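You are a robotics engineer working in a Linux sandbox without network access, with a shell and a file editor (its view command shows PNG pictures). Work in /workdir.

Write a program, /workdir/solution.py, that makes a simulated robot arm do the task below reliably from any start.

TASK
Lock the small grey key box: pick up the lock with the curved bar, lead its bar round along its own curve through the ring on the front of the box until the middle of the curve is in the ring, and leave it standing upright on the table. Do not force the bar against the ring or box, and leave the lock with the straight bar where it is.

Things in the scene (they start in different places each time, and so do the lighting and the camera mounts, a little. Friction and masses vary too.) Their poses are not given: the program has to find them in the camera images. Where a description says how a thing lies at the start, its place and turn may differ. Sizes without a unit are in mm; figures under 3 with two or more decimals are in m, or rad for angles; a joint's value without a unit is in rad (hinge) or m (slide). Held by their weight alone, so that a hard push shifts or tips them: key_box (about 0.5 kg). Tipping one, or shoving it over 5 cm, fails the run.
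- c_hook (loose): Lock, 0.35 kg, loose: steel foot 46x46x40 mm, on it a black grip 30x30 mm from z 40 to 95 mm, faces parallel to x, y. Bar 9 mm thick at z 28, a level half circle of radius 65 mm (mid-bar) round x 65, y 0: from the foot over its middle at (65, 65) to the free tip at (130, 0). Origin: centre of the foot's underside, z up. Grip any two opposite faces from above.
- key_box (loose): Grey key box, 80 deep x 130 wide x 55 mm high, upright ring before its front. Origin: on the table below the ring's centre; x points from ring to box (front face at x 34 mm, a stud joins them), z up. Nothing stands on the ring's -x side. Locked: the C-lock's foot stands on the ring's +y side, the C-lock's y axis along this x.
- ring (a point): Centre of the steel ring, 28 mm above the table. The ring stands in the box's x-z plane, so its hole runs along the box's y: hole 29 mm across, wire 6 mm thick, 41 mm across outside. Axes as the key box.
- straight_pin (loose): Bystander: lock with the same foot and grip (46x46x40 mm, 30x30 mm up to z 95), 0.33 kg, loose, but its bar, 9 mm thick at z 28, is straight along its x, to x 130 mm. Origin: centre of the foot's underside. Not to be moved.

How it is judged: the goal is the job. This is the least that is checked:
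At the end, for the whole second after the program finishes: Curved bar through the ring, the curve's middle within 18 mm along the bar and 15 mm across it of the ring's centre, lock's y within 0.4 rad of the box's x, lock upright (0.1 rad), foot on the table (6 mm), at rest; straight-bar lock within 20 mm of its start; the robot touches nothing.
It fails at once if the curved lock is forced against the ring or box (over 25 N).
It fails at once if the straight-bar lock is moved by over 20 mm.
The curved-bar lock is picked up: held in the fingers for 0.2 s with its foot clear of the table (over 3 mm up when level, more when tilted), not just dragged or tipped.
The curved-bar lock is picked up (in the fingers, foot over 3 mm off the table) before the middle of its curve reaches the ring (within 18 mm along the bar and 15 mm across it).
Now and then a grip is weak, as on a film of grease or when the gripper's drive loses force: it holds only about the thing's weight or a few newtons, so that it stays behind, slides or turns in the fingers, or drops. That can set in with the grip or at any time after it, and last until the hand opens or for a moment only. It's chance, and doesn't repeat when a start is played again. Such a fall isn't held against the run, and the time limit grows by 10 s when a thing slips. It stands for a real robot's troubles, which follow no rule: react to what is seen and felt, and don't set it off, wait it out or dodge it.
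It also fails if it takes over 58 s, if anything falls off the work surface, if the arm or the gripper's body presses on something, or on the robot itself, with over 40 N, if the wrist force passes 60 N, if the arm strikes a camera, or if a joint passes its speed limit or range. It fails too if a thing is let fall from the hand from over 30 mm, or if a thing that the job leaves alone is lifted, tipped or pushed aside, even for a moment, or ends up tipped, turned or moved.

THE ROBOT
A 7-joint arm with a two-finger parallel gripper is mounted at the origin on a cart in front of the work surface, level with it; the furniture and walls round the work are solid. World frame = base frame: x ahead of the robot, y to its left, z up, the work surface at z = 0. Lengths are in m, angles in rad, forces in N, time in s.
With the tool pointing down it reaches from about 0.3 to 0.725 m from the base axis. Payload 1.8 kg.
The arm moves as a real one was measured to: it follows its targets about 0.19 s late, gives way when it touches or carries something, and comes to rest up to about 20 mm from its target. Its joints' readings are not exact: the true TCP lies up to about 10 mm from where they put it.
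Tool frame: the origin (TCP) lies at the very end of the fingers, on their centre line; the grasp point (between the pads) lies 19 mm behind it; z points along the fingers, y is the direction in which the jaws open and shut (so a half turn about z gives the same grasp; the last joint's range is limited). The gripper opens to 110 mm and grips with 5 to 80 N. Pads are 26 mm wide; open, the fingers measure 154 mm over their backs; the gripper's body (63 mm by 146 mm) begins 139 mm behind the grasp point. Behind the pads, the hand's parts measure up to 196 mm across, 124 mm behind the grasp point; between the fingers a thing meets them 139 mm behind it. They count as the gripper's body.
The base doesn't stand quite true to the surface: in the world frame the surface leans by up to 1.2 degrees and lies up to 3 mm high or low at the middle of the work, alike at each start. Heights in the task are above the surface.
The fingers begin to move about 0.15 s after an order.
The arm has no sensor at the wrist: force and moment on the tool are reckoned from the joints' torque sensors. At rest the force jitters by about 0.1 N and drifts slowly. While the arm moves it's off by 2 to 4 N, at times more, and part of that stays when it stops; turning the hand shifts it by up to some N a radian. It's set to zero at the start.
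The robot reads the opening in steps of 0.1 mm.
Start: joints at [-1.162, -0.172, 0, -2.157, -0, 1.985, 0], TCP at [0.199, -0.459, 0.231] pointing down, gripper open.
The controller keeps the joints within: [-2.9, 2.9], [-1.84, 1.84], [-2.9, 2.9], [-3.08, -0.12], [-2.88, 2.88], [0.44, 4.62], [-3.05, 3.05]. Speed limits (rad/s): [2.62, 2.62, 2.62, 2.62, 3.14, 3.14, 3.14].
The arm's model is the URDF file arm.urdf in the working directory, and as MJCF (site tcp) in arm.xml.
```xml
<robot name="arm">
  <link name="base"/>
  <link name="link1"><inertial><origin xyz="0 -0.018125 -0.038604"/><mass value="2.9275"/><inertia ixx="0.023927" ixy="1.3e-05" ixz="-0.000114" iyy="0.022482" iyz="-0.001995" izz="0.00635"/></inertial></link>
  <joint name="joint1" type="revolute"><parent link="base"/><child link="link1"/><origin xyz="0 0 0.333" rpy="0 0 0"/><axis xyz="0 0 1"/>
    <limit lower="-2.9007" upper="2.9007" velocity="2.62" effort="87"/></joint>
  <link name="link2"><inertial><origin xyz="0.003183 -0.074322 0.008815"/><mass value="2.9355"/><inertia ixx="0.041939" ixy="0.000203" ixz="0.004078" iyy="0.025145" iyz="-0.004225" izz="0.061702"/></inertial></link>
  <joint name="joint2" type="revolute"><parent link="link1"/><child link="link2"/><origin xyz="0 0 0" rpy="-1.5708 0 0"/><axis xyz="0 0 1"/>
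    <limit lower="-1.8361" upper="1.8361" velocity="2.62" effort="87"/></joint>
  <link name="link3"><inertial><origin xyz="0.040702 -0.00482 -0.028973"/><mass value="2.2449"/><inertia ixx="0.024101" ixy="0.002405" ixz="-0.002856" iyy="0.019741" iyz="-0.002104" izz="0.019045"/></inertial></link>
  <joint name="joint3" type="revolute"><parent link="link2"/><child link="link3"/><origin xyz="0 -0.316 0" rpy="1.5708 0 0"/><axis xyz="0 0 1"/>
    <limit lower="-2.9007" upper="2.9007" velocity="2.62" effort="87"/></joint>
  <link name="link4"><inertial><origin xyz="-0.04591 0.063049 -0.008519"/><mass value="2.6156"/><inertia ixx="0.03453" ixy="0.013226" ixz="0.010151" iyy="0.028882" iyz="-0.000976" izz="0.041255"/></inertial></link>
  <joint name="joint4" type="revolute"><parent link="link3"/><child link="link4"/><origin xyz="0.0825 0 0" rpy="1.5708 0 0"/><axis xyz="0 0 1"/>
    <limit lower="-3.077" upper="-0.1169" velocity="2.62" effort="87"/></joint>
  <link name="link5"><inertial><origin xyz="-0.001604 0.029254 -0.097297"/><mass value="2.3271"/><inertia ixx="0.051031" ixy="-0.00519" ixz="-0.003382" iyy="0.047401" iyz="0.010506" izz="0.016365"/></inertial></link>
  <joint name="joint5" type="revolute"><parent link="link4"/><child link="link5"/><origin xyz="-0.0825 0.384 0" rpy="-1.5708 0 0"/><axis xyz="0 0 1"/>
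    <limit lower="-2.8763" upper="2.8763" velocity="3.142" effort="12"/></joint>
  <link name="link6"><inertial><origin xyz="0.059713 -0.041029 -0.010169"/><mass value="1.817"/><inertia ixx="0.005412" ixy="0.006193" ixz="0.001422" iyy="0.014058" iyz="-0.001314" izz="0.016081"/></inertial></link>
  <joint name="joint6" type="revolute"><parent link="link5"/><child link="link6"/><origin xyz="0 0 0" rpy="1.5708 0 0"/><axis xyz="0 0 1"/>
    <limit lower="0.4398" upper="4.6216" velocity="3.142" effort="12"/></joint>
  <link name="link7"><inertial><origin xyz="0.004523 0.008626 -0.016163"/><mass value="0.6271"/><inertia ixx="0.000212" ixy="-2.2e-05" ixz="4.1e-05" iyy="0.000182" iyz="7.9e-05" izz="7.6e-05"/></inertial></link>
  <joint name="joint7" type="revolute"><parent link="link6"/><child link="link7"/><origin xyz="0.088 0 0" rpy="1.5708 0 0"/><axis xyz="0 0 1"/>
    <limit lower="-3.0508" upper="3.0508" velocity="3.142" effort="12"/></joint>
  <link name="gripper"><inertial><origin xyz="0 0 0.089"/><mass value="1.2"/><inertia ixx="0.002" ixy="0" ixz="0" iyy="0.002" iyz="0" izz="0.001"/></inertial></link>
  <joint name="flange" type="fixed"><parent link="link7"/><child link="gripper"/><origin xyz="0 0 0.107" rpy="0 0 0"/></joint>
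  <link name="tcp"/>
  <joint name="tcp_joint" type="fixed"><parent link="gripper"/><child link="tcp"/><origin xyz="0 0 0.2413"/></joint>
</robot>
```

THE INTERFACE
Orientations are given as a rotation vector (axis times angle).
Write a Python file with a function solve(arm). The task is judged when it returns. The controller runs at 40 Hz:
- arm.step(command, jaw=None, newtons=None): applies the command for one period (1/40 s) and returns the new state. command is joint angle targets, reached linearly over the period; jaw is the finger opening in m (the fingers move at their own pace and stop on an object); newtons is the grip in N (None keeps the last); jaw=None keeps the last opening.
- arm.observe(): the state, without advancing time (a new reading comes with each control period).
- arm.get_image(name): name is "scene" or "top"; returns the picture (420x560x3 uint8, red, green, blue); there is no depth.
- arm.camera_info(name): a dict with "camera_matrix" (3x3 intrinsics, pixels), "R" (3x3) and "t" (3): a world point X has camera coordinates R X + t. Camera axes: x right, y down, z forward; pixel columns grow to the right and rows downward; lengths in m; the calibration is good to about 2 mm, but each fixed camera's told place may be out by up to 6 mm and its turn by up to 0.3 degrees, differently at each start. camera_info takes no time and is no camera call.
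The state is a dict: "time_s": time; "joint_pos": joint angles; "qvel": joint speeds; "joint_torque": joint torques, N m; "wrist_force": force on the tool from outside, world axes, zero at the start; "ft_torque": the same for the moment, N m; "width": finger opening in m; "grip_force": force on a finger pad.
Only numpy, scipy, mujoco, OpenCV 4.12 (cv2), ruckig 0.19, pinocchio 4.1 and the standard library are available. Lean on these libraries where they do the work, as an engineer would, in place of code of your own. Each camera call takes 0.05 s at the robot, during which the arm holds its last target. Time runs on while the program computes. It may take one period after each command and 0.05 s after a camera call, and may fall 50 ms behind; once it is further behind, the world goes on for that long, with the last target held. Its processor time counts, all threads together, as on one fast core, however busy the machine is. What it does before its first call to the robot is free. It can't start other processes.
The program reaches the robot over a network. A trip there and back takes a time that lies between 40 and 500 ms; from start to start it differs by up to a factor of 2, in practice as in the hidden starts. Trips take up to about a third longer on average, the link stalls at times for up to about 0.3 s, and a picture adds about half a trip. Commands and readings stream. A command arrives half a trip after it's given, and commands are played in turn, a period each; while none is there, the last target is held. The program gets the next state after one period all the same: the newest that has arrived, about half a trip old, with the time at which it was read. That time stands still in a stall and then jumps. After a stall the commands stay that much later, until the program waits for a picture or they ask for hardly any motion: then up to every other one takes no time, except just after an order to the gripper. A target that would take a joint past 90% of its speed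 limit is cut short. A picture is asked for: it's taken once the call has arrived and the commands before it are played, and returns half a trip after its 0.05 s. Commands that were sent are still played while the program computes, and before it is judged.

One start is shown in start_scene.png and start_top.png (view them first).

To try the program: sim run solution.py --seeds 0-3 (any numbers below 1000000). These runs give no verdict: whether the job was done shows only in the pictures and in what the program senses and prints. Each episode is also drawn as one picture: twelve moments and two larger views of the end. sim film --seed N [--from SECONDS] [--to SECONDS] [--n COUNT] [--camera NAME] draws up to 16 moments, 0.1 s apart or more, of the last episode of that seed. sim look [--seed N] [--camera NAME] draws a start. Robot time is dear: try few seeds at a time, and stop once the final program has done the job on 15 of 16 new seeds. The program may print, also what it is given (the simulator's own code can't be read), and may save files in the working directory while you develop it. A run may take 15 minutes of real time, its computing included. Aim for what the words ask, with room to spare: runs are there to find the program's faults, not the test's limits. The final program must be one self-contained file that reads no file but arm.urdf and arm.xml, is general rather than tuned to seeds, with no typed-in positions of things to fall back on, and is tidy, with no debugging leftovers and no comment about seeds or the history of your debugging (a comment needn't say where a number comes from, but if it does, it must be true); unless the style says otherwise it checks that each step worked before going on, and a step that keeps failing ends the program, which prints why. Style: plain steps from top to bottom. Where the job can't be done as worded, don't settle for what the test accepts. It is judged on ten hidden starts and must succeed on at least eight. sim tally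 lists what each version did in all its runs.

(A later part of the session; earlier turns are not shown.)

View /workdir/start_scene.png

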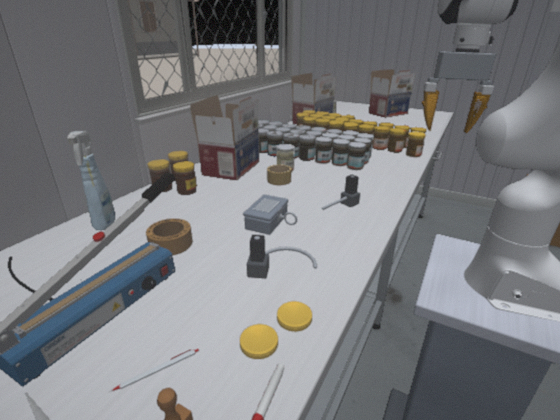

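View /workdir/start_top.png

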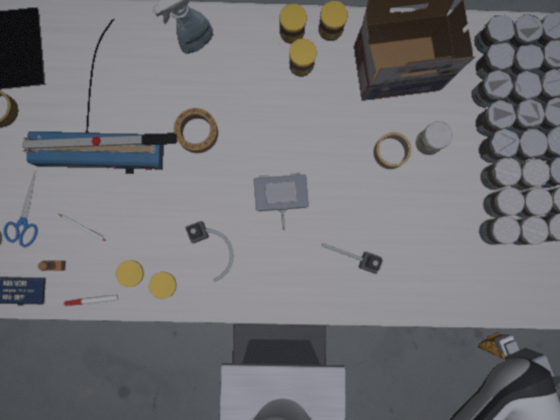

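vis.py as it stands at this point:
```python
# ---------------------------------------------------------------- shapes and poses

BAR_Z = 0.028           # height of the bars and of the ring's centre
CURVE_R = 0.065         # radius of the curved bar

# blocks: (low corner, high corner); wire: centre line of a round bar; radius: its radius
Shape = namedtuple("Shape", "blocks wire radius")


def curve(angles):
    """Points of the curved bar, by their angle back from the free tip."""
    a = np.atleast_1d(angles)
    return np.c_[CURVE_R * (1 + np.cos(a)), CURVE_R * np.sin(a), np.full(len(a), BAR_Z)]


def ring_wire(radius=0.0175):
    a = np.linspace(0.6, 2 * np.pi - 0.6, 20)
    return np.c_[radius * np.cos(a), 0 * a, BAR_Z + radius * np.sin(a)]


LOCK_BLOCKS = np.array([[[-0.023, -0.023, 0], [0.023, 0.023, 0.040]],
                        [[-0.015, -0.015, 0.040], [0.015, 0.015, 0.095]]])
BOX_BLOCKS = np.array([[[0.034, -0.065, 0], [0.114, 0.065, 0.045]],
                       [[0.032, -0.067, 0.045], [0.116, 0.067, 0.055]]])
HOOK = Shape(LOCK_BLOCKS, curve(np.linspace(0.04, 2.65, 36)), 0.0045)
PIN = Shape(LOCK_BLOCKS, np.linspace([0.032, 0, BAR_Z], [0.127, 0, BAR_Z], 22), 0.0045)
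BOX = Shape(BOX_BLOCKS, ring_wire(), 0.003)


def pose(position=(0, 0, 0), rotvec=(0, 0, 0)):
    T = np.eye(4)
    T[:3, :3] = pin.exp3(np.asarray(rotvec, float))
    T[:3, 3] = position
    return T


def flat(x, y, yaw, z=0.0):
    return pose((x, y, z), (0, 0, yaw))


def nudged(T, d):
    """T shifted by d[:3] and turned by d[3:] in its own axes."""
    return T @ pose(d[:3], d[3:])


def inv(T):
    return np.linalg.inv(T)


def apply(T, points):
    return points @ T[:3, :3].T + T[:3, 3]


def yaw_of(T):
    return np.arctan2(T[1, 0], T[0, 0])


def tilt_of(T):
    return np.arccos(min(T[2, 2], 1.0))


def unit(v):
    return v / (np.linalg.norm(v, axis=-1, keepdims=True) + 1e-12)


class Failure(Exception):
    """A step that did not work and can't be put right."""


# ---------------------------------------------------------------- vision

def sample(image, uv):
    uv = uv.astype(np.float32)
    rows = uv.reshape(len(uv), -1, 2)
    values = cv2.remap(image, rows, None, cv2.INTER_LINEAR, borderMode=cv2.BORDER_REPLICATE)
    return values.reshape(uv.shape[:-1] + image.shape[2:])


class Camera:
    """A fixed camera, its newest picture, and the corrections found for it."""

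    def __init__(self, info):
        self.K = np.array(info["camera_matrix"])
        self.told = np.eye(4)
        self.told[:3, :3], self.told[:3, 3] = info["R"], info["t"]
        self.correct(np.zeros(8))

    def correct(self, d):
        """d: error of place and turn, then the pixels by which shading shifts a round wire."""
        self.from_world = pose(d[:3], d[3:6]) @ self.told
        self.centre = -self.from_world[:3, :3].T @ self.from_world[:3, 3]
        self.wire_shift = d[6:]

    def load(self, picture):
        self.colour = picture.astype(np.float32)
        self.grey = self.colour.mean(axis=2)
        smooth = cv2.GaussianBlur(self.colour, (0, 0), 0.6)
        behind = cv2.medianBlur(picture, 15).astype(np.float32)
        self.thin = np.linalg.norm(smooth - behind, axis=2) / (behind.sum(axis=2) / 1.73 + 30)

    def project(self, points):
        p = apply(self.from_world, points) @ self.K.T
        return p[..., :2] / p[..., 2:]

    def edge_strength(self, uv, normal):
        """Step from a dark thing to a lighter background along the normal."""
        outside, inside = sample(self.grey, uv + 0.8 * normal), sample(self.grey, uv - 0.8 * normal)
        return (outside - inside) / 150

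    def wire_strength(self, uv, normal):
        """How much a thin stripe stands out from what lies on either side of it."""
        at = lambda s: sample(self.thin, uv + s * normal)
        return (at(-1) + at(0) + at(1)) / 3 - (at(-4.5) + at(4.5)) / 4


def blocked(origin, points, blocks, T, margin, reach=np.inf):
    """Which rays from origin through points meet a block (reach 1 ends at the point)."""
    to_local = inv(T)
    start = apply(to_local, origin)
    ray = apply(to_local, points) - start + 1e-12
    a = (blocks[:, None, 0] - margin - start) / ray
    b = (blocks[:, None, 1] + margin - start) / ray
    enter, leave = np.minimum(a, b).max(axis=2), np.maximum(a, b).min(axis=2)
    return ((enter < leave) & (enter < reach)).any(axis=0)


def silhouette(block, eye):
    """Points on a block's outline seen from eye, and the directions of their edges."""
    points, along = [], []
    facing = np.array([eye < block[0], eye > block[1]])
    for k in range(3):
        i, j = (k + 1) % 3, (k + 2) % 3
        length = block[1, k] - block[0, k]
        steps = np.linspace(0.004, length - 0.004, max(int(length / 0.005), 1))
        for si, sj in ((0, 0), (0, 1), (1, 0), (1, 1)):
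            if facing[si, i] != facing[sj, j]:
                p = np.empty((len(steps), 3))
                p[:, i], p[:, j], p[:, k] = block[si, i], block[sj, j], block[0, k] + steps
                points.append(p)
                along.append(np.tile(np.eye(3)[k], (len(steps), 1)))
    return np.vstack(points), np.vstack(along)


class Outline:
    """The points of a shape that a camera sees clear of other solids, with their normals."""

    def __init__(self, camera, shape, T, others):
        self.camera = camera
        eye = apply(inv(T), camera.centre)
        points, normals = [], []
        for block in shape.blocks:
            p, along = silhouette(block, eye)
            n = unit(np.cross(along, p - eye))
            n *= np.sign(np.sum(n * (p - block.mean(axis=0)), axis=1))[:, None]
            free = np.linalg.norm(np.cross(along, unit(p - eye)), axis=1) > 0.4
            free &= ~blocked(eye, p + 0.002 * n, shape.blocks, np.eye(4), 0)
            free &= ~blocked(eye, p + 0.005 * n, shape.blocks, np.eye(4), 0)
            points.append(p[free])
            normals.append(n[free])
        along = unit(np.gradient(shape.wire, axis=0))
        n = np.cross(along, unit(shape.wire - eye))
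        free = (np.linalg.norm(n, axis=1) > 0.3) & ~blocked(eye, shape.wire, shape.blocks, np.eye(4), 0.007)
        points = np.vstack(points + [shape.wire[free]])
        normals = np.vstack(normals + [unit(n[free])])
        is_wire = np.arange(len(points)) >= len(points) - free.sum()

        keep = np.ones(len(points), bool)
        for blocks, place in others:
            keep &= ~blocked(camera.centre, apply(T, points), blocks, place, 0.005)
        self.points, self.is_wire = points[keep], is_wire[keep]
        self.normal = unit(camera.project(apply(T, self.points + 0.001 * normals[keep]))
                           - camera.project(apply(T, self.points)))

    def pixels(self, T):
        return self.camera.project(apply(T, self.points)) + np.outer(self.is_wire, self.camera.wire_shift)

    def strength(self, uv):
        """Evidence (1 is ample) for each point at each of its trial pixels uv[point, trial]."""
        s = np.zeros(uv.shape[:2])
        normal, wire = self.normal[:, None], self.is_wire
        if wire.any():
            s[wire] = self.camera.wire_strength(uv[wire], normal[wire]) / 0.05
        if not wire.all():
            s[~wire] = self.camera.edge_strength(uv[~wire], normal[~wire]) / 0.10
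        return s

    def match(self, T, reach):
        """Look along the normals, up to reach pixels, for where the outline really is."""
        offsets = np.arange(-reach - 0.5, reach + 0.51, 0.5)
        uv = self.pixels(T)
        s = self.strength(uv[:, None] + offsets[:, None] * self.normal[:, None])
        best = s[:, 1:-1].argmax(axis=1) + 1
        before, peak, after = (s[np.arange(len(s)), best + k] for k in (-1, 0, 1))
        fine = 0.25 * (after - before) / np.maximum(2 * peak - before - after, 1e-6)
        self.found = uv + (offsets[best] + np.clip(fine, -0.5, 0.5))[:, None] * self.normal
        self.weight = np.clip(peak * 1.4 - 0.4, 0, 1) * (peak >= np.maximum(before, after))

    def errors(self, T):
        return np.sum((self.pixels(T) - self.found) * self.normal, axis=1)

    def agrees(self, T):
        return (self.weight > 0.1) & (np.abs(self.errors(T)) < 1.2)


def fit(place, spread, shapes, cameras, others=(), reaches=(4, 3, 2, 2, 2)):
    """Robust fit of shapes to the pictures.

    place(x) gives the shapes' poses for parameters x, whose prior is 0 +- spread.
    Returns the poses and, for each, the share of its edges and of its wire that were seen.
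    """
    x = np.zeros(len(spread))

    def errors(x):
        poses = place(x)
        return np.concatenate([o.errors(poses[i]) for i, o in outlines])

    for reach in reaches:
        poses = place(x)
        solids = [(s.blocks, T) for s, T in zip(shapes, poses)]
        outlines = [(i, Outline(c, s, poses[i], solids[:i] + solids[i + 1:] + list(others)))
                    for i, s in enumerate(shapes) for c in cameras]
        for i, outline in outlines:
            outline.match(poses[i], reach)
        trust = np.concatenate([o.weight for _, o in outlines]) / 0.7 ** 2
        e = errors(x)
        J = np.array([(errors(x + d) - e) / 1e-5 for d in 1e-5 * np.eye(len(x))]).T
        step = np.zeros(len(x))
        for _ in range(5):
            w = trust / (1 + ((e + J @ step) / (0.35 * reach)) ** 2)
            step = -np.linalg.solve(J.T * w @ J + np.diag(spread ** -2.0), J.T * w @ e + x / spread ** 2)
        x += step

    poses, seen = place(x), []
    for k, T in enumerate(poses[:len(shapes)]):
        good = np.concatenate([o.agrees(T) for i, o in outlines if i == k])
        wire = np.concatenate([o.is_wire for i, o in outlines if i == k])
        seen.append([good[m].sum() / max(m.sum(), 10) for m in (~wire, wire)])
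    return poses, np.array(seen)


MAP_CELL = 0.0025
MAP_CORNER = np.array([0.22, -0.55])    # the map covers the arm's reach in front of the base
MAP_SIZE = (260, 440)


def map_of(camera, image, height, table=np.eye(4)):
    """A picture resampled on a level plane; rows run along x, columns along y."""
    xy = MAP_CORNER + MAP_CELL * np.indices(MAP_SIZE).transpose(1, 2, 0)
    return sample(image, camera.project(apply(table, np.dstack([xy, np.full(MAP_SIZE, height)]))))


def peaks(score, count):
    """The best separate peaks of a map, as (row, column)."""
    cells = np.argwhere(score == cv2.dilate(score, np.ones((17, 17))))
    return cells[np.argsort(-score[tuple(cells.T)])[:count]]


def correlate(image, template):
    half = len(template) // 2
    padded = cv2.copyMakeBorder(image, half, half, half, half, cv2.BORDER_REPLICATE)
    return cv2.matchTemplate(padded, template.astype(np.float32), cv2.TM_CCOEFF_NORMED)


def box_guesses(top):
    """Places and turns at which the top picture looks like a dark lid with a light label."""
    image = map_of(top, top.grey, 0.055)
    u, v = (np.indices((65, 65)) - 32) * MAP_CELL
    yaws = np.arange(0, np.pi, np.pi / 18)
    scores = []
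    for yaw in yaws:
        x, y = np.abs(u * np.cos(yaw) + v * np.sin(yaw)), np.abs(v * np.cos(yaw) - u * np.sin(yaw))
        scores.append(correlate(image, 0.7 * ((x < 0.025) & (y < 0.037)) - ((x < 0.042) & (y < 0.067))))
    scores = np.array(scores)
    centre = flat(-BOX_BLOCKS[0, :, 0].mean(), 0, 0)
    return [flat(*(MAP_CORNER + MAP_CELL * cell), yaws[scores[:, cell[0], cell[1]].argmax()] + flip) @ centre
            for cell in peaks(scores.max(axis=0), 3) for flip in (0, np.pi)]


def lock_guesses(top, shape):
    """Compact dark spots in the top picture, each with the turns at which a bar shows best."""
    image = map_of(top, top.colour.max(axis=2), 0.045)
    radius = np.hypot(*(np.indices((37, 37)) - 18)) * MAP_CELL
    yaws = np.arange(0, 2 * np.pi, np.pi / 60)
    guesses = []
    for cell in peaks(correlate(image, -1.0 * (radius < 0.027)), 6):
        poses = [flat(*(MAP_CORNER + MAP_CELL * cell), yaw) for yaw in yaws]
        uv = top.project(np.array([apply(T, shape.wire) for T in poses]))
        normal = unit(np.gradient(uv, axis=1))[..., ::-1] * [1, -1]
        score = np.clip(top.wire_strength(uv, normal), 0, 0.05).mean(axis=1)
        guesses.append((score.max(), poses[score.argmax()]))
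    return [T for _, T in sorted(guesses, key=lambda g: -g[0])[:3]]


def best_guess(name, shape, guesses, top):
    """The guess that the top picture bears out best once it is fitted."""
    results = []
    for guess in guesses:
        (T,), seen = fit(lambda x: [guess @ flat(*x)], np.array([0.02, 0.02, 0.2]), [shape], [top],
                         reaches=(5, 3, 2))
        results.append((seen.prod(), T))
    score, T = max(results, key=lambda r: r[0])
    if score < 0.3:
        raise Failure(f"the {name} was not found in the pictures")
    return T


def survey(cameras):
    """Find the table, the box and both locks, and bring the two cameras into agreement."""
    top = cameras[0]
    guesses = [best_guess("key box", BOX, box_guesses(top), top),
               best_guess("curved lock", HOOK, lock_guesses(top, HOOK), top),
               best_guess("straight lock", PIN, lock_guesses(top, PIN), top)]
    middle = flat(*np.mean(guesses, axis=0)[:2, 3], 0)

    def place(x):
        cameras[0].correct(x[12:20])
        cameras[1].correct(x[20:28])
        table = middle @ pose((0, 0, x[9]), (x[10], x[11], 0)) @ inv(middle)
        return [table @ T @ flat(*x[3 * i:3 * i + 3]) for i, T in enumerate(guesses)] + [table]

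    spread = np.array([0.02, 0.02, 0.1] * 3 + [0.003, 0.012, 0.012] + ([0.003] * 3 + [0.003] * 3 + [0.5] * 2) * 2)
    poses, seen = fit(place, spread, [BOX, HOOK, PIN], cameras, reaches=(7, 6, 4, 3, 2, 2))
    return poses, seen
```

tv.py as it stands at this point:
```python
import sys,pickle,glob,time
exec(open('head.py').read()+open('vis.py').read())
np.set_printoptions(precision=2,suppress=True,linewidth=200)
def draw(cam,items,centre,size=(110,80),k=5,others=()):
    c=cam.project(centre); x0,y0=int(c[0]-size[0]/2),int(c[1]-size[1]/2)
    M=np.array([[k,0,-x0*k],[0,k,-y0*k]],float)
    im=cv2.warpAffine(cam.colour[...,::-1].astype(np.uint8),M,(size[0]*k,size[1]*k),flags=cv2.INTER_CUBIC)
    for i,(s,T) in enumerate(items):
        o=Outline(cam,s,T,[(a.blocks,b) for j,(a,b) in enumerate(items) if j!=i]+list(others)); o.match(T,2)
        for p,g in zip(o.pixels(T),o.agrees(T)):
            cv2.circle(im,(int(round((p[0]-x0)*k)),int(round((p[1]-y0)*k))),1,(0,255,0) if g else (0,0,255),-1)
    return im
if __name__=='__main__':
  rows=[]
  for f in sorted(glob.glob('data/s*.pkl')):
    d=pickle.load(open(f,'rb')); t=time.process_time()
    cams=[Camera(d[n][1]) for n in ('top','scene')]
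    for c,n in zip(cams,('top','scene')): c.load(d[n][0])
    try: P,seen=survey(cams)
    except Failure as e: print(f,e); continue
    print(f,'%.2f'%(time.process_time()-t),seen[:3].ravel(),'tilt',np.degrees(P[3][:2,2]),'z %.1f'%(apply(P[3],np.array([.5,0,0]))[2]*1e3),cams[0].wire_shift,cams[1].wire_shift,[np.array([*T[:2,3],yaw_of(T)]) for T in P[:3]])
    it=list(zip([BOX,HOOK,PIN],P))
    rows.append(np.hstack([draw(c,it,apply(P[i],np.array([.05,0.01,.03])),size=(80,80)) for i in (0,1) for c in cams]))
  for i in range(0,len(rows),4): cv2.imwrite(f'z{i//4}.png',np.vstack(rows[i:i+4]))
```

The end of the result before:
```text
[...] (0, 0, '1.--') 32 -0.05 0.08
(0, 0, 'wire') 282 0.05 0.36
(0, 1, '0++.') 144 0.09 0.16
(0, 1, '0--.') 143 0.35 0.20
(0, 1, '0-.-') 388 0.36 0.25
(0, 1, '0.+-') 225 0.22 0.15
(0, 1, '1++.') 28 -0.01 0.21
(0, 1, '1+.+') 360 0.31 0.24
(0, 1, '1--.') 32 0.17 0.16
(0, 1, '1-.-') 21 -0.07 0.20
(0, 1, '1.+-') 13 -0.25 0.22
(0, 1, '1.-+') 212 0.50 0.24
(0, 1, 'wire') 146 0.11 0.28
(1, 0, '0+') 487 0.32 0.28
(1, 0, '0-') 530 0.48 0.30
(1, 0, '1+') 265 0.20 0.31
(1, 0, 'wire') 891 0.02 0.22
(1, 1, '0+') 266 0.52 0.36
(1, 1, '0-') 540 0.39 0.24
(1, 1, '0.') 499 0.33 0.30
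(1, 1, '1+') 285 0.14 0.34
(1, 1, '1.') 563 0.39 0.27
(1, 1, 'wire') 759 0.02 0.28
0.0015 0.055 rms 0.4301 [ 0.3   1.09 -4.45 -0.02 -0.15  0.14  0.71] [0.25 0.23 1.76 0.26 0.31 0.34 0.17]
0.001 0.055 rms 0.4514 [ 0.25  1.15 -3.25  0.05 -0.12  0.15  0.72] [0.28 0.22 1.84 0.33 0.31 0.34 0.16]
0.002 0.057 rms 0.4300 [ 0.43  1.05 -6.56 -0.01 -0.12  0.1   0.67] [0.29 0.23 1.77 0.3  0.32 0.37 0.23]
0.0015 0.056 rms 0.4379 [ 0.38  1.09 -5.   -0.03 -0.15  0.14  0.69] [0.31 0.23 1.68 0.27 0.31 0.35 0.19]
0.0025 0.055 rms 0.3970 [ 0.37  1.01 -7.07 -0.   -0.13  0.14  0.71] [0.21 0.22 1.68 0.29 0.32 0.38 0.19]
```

```bash
cd /workdir; python - <<'E'
s=open('vis.py').read()
s=s.replace("""        return self.camera.project(apply(T, self.points)) + np.outer(self.is_wire, self.camera.wire_shift)
""","""        shift = np.where(self.is_wire[:, None], self.camera.wire_shift, -EDGE_INSET * self.normal)
        return self.camera.project(apply(T, self.points)) + shift
""").replace("""def sample(image, uv):""","""EDGE_INSET = 0.35       # pixels by which blur eats into the outline of a dark thing


def sample(image, uv):""")
open('vis.py','w').write(s)
E
sed -i 's/^for oh,top in .*/for oh,top in ((.0025,.055),(.003,.055),(.003,.056),(.0025,.054),(.0035,.055)):/' tb.py; OMP_NUM_THREADS=1 python tb.py
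```

```text
rms 0.3262 [ 0.35  0.92 -0.57  0.1  -0.1   0.03  0.61] [0.22 0.17 1.51 0.29 0.26 0.26 0.14]
(0, 0, '0-.-') 394 -0.19 0.28
(0, 0, '0.+-') 64 -0.29 0.26
(0, 0, '0.--') 32 -0.53 0.26
(0, 0, '1+.+') 354 -0.26 0.46
(0, 0, '1-.-') 117 -0.45 0.31
(0, 0, '1.++') 192 -0.34 0.18
(0, 0, '1.+-') 64 -0.18 0.19
(0, 0, '1.-+') 224 -0.53 0.20
(0, 0, '1.--') 32 -0.14 0.09
(0, 0, 'wire') 283 0.05 0.36
(0, 1, '0++.') 144 0.05 0.14
(0, 1, '0--.') 142 0.22 0.20
(0, 1, '0-.-') 385 0.20 0.21
(0, 1, '0.+-') 226 0.12 0.13
(0, 1, '1++.') 28 -0.05 0.20
(0, 1, '1+.+') 365 0.14 0.22
(0, 1, '1--.') 32 0.04 0.17
(0, 1, '1-.-') 21 -0.24 0.18
(0, 1, '1.+-') 13 -0.44 0.19
(0, 1, '1.-+') 223 0.32 0.25
(0, 1, 'wire') 146 0.19 0.27
(1, 0, '0+') 496 0.06 0.24
(1, 0, '0-') 533 0.19 0.25
(1, 0, '1+') 265 0.00 0.28
(1, 0, 'wire') 891 0.01 0.23
(1, 1, '0+') 287 0.29 0.34
(1, 1, '0-') 541 0.25 0.22
(1, 1, '0.') 503 0.14 0.27
(1, 1, '1+') 283 0.04 0.29
(1, 1, '1.') 574 0.14 0.23
(1, 1, 'wire') 757 0.01 0.26
0.0025 0.055 rms 0.3134 [ 0.38  0.88 -1.46  0.08 -0.12  0.03  0.61] [0.21 0.18 1.55 0.27 0.26 0.26 0.14]
0.003 0.055 rms 0.3070 [ 0.44  0.85 -2.65  0.07 -0.12  0.03  0.6 ] [0.2  0.18 1.53 0.26 0.27 0.27 0.16]
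0.003 0.056 rms 0.3206 [ 0.52  0.85 -3.21  0.07 -0.12  0.04  0.58] [0.21 0.19 1.59 0.26 0.27 0.29 0.18]
0.0025 0.054 rms 0.3064 [ 0.3   0.88 -0.8   0.08 -0.12  0.02  0.64] [0.2  0.18 1.53 0.27 0.25 0.25 0.13]
0.0035 0.055 rms 0.3091 [ 0.48  0.81 -3.91  0.06 -0.11  0.04  0.6 ] [0.18 0.19 1.52 0.27 0.28 0.29 0.17]
```

```bash
cd /workdir; sed -i 's/\[\[0.032, -0.067, 0.045\], \[0.116, 0.067, 0.055\]\]/[[0.031, -0.068, 0.045], [0.117, 0.068, 0.055]]/' vis.py
cat > kin.py <<'E'
class Kinematics:
    def __init__(self):
        self.model = pin.buildModelFromUrdf("arm.urdf")
        self.data = self.model.createData()
        self.tcp = self.model.getFrameId("tcp")

    def fk(self, q):
        pin.framesForwardKinematics(self.model, self.data, q)
        return self.data.oMf[self.tcp].homogeneous.copy()

    def jacobian(self, q):
        return pin.computeFrameJacobian(self.model, self.data, q, self.tcp, pin.LOCAL_WORLD_ALIGNED).copy()

    def ik(self, T, q):
        """The joints nearest q that put the tool at T, with joint 3 left as it is."""
        q, free = q.copy(), [0, 1, 3, 4, 5, 6]
        for _ in range(60):
            now = self.fk(q)
            error = np.r_[T[:3, 3] - now[:3, 3], pin.log3(T[:3, :3] @ now[:3, :3].T)]
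            if np.abs(error).max() < 1e-5:
                return q
            step = np.linalg.solve(self.jacobian(q)[:, free], error)
            q[free] += step / max(1.0, np.abs(step).max() / 0.3)
        raise Failure("a pose is out of the arm's reach")


E
cat > exp_body.py <<'E'
import pickle
def solve(arm):
    K=Kinematics(); log=[]; pics=[]
    cams=[Camera(arm.camera_info(n)) for n in ('top','scene')]
    def look(tag):
        ims=[arm.get_image(n) for n in ('top','scene')]
        for c,i in zip(cams,ims): c.load(i)
        pics.append((tag,ims,arm.observe()))
    look('start')
    (box,hook,pn,table),seen=survey(cams)
    S=dict(q=np.array([-1.162,-0.172,0,-2.157,0,1.985,0]),b=np.zeros(7),tag='')
    def step(q,**k):
        s=arm.step(q+S['b'],**k); log.append((S['tag'],q.copy(),S['b'].copy(),s)); S['q']=q; return s
    def hold(n,gain=0,**k):
        for i in range(n):
            s=step(S['q'],**k)
            S['b']=S['b']+gain*(S['q']-s['joint_pos'])
    def path(f,T):
        n=int(T*40)
        for i in range(1,n+1):
            u=i/n; u=u**3*(10-15*u+6*u*u); step(f(u))
    def jmove(q1,T):
        q0=S['q']; path(lambda u:q0+(q1-q0)*u,T)
    def go(Tg,T):
        jmove(K.ik(Tg,S['q']),T)
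    def grip(z,k=0): return flat(0,0,k*np.pi/2,z)@pose(rotvec=(np.pi,0,0))
    print(K.fk(S['q']),yaw_of(hook),yaw_of(box))
    def turned(a,z,back=0): return box@flat(-0.065-back,0,a-np.pi/2,z)@flat(-0.065,0,0)
    k=0
    G=grip(0.058,k)
    S['tag']='app'
    q=S['q'].copy(); q[0]=np.arctan2(hook[1,3],hook[0,3]); q[6]=q[0]-yaw_of(hook@G)
    q=K.ik(hook@grip(0.14,k),q); print(q)
    jmove(q,2.5); hold(30,jaw=0.076); S['tag']='int'; hold(40,0.05); look('hover')
    S['tag']='down'; go(hook@G,1.2); hold(20); hold(30,0.05); look('open')
    S['tag']='close'; hold(40,jaw=0.0,newtons=60); look('closed')
    S['tag']='lift'; go(hook@flat(0,0,0,0.03)@G,1); hold(30); hold(30,0.05); look('lifted')
    S['tag']='carry'; go(turned(1.9,0.03,0.04)@G,3); hold(30); hold(30,0.05); look('pre')
    S['tag']='low'; go(turned(1.9,0.015,0.04)@G,1); hold(20);hold(30,0.05); look('pre2')
    for a,b in ((1.9,1.3),(1.3,0.7),(0.7,0)):
        S['tag']='arc'; path(lambda u:K.ik(turned(a+(b-a)*u,0.015,0.04)@G,S['q']),1.5); hold(25); look('arc')
    for d in ((0.003,0,0),(0.003,0.003,0),(0.003,0.003,0.003),(0,0,0)):
        S['tag']='small'; go(pose(d)@turned(0,0.015,0.04)@G,0.3); hold(25)
    S['tag']='touch'; go(turned(0,-0.008,0.04)@G,2); hold(20); look('touch')
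    hold(30,jaw=0.076); go(turned(0,0.1,0.04)@G,1);hold(20);look('end')
    pickle.dump(dict(log=log,pics=pics,P=(box,hook,pn,table),G=G,cams=[(c.K,c.from_world,c.wire_shift) for c in cams]),open('data/exp.pkl','wb'))
E
cat head.py vis.py kin.py exp_body.py > exp.py; sim run exp.py --seeds 5; ls pics
```

```text
seed 5: ran (37.08 s, 0.32 s of it while the program computed)
  peaks (forces smoothed over 0.04 s; joint_speed as a share of its limit): {'wrist_N': 5.55, 'joint_speed': 0.46}
  printed:
    [[ 3.97506279e-01 -9.17599454e-01  6.64159376e-06  1.98728612e-01]
     [-9.17599454e-01 -3.97506279e-01  2.87715439e-06 -4.58733136e-01]
     [-6.81121826e-14 -7.23800975e-06 -1.00000000e+00  2.31135887e-01]
     [ 0.00000000e+00  0.00000000e+00  0.00000000e+00  1.00000000e+00]] 1.291981082900483 -0.1057167345591233
    [ 0.43874662 -0.04433971  0.         -2.27290755 -0.01883358  2.21246661
     -0.84181638]
seed 5 drawn, picture: /workdir/pics/film_17_5.png
1 run
film_17_5.png
```

View /workdir/pics/film_17_5.png

```bash
cd /workdir; cat > plot.py <<'E'
import numpy as np,cv2
def plot(panels,t,fn,marks=(),W=1700,H=190):
    out=[]
    for name,Y in panels:
        Y=np.asarray(Y,float).reshape(len(t),-1); im=np.full((H,W,3),255,np.uint8)
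        lo,hi=Y.min(),Y.max(); hi+=1e-9
        X=lambda v:(60+(v-t[0])/(t[-1]-t[0])*(W-70)); F=lambda y:H-8-(y-lo)/(hi-lo)*(H-16)
        for tm,l in marks: cv2.line(im,(int(X(tm)),0),(int(X(tm)),H),(210,210,210)); cv2.putText(im,l,(int(X(tm)),H-4),0,.35,(90,90,90))
        if lo<0<hi: cv2.line(im,(60,int(F(0))),(W,int(F(0))),(150,150,150))
        for y,c in zip(Y.T,[(0,0,255),(0,160,0),(255,0,0),(0,160,200),(200,0,200),(200,200,0),(0,0,0)]):
            cv2.polylines(im,[np.c_[X(np.array(t)),F(y)].astype(np.int32)],False,c,1,cv2.LINE_AA)
        cv2.putText(im,'%.3g'%hi,(0,14),0,.45,0);cv2.putText(im,'%.3g'%lo,(0,H-6),0,.45,0);cv2.putText(im,name,(70,14),0,.5,0);im[-1]=0
        out.append(im)
    cv2.imwrite(fn,np.vstack(out))
E
cat > an.py <<'E'
exec(open('tv.py').read().split("if __name__")[0]+open('kin.py').read())
from plot import plot
D=pickle.load(open('data/exp.pkl','rb'));L=D['log'];K=Kinematics()
t=np.arange(len(L))/40;q=np.array([l[1] for l in L]);b=np.array([l[2] for l in L]);m=np.array([l[3]['joint_pos'] for l in L])
marks=[(t[i],L[i][0]) for i in range(len(L)) if i==0 or L[i][0]!=L[i-1][0]]
d=11
qd=np.vstack([q[:1]]*d+[q[:-d]]);bd=np.vstack([b[:1]]*d+[b[:-d]])
P=lambda Q:np.array([K.fk(x)[:3,3] for x in Q])*1e3
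plot([('meas-ref(delayed) mm',np.clip(P(m)-P(qd),-15,15)),('meas-cmd joints mrad',np.clip((m-qd-bd)*1e3,-30,30)),('bias',b*1e3),('F',[l[3]['wrist_force'] for l in L]),('M',[l[3]['ft_torque'] for l in L]),('w',[[l[3]['width']*1e3,l[3]['grip_force']] for l in L]),('qvel',np.clip([l[3]['qvel'] for l in L],-.3,.3))],t,'z.png',marks)
for tag,ims,s in D['pics']: print(tag,s['time_s'],s['width'],s['grip_force'],s['wrist_force'],s['ft_torque'])
R=[np.hstack([cv2.resize(ims[0][130:330,160:380],None,fx=2,fy=2),cv2.resize(ims[1][120:320,170:390],None,fx=2,fy=2)]) for tag,ims,s in D['pics']]
R=[R[i] for i in (1,2,4,6,7,8,9,11)]
cv2.imwrite('z2.png',np.vstack([np.hstack(R[i:i+2]) for i in range(0,8,2)])[...,::-1])
E
python an.py
```

View /workdir/z.png

View /workdir/z2.png

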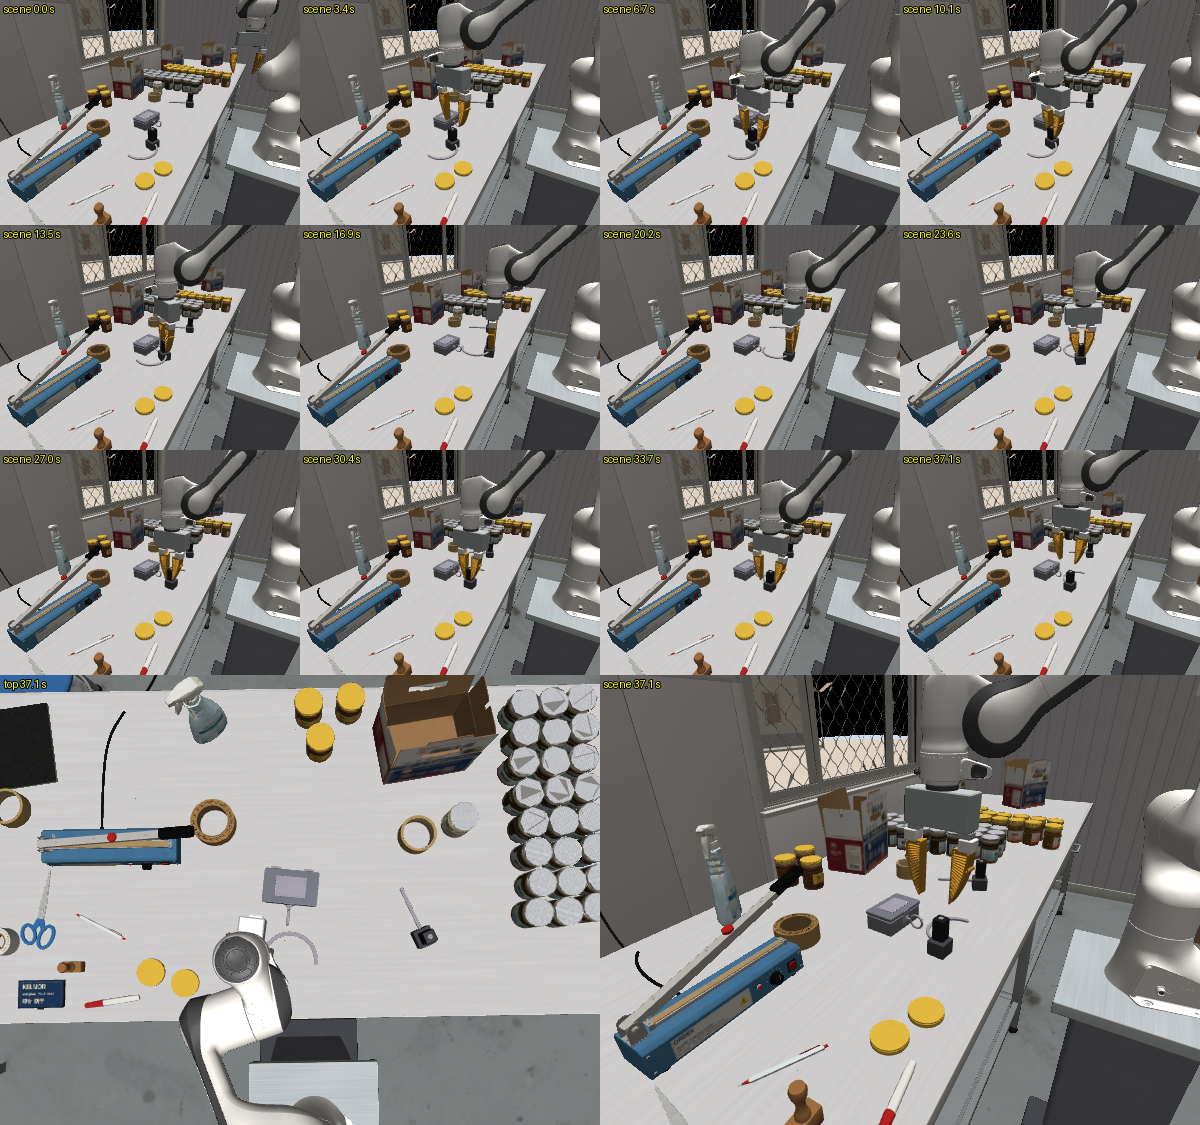

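```text
start 0.275 0.110484 0.0 [-0.09 -0.16  0.06] [-0.05  0.04 -0.  ]
hover 5.0833 0.076032 0.0 [ 0.65 -4.87  0.66] [-1.45 -0.03  1.02]
open 7.8417 0.076032 0.0 [ 0.74 -4.41  0.36] [-1.3  -0.13  0.94]
closed 9.15 0.027864 59.88032163848402 [ 0.84 -4.29 -0.43] [-1.29 -0.31  0.98]
lifted 11.9583 0.027864 59.87866032977763 [-0.38 -4.46 -5.28] [-1.26 -0.11  0.86]
pre 16.7583 0.027864 59.87868059739412 [-0.44 -2.5  -3.38] [-0.57  0.29  0.45]
pre2 19.3167 0.027864 59.878650419050246 [-1.43 -2.45 -2.93] [-0.48  0.71  0.55]
arc 21.75 0.027864 59.87867193107377 [ 0.1  -2.9  -3.35] [-0.55  0.04  0.12]
arc 24.1833 0.027864 59.878598914001486 [-0.8  -1.77 -4.01] [-0.28  0.18  0.04]
arc 26.6167 0.027864 59.87854565355519 [ 1.59 -0.7  -4.34] [-0.05 -0.59 -0.26]
touch 33.125 0.027756 59.90112478350056 [ 0.19 -1.66  1.47] [-0.32 -0.27 -0.35]
end 35.6833 0.076032 0.0 [ 2.09 -0.45 -0.92] [-0.17 -0.5  -0.26]
```

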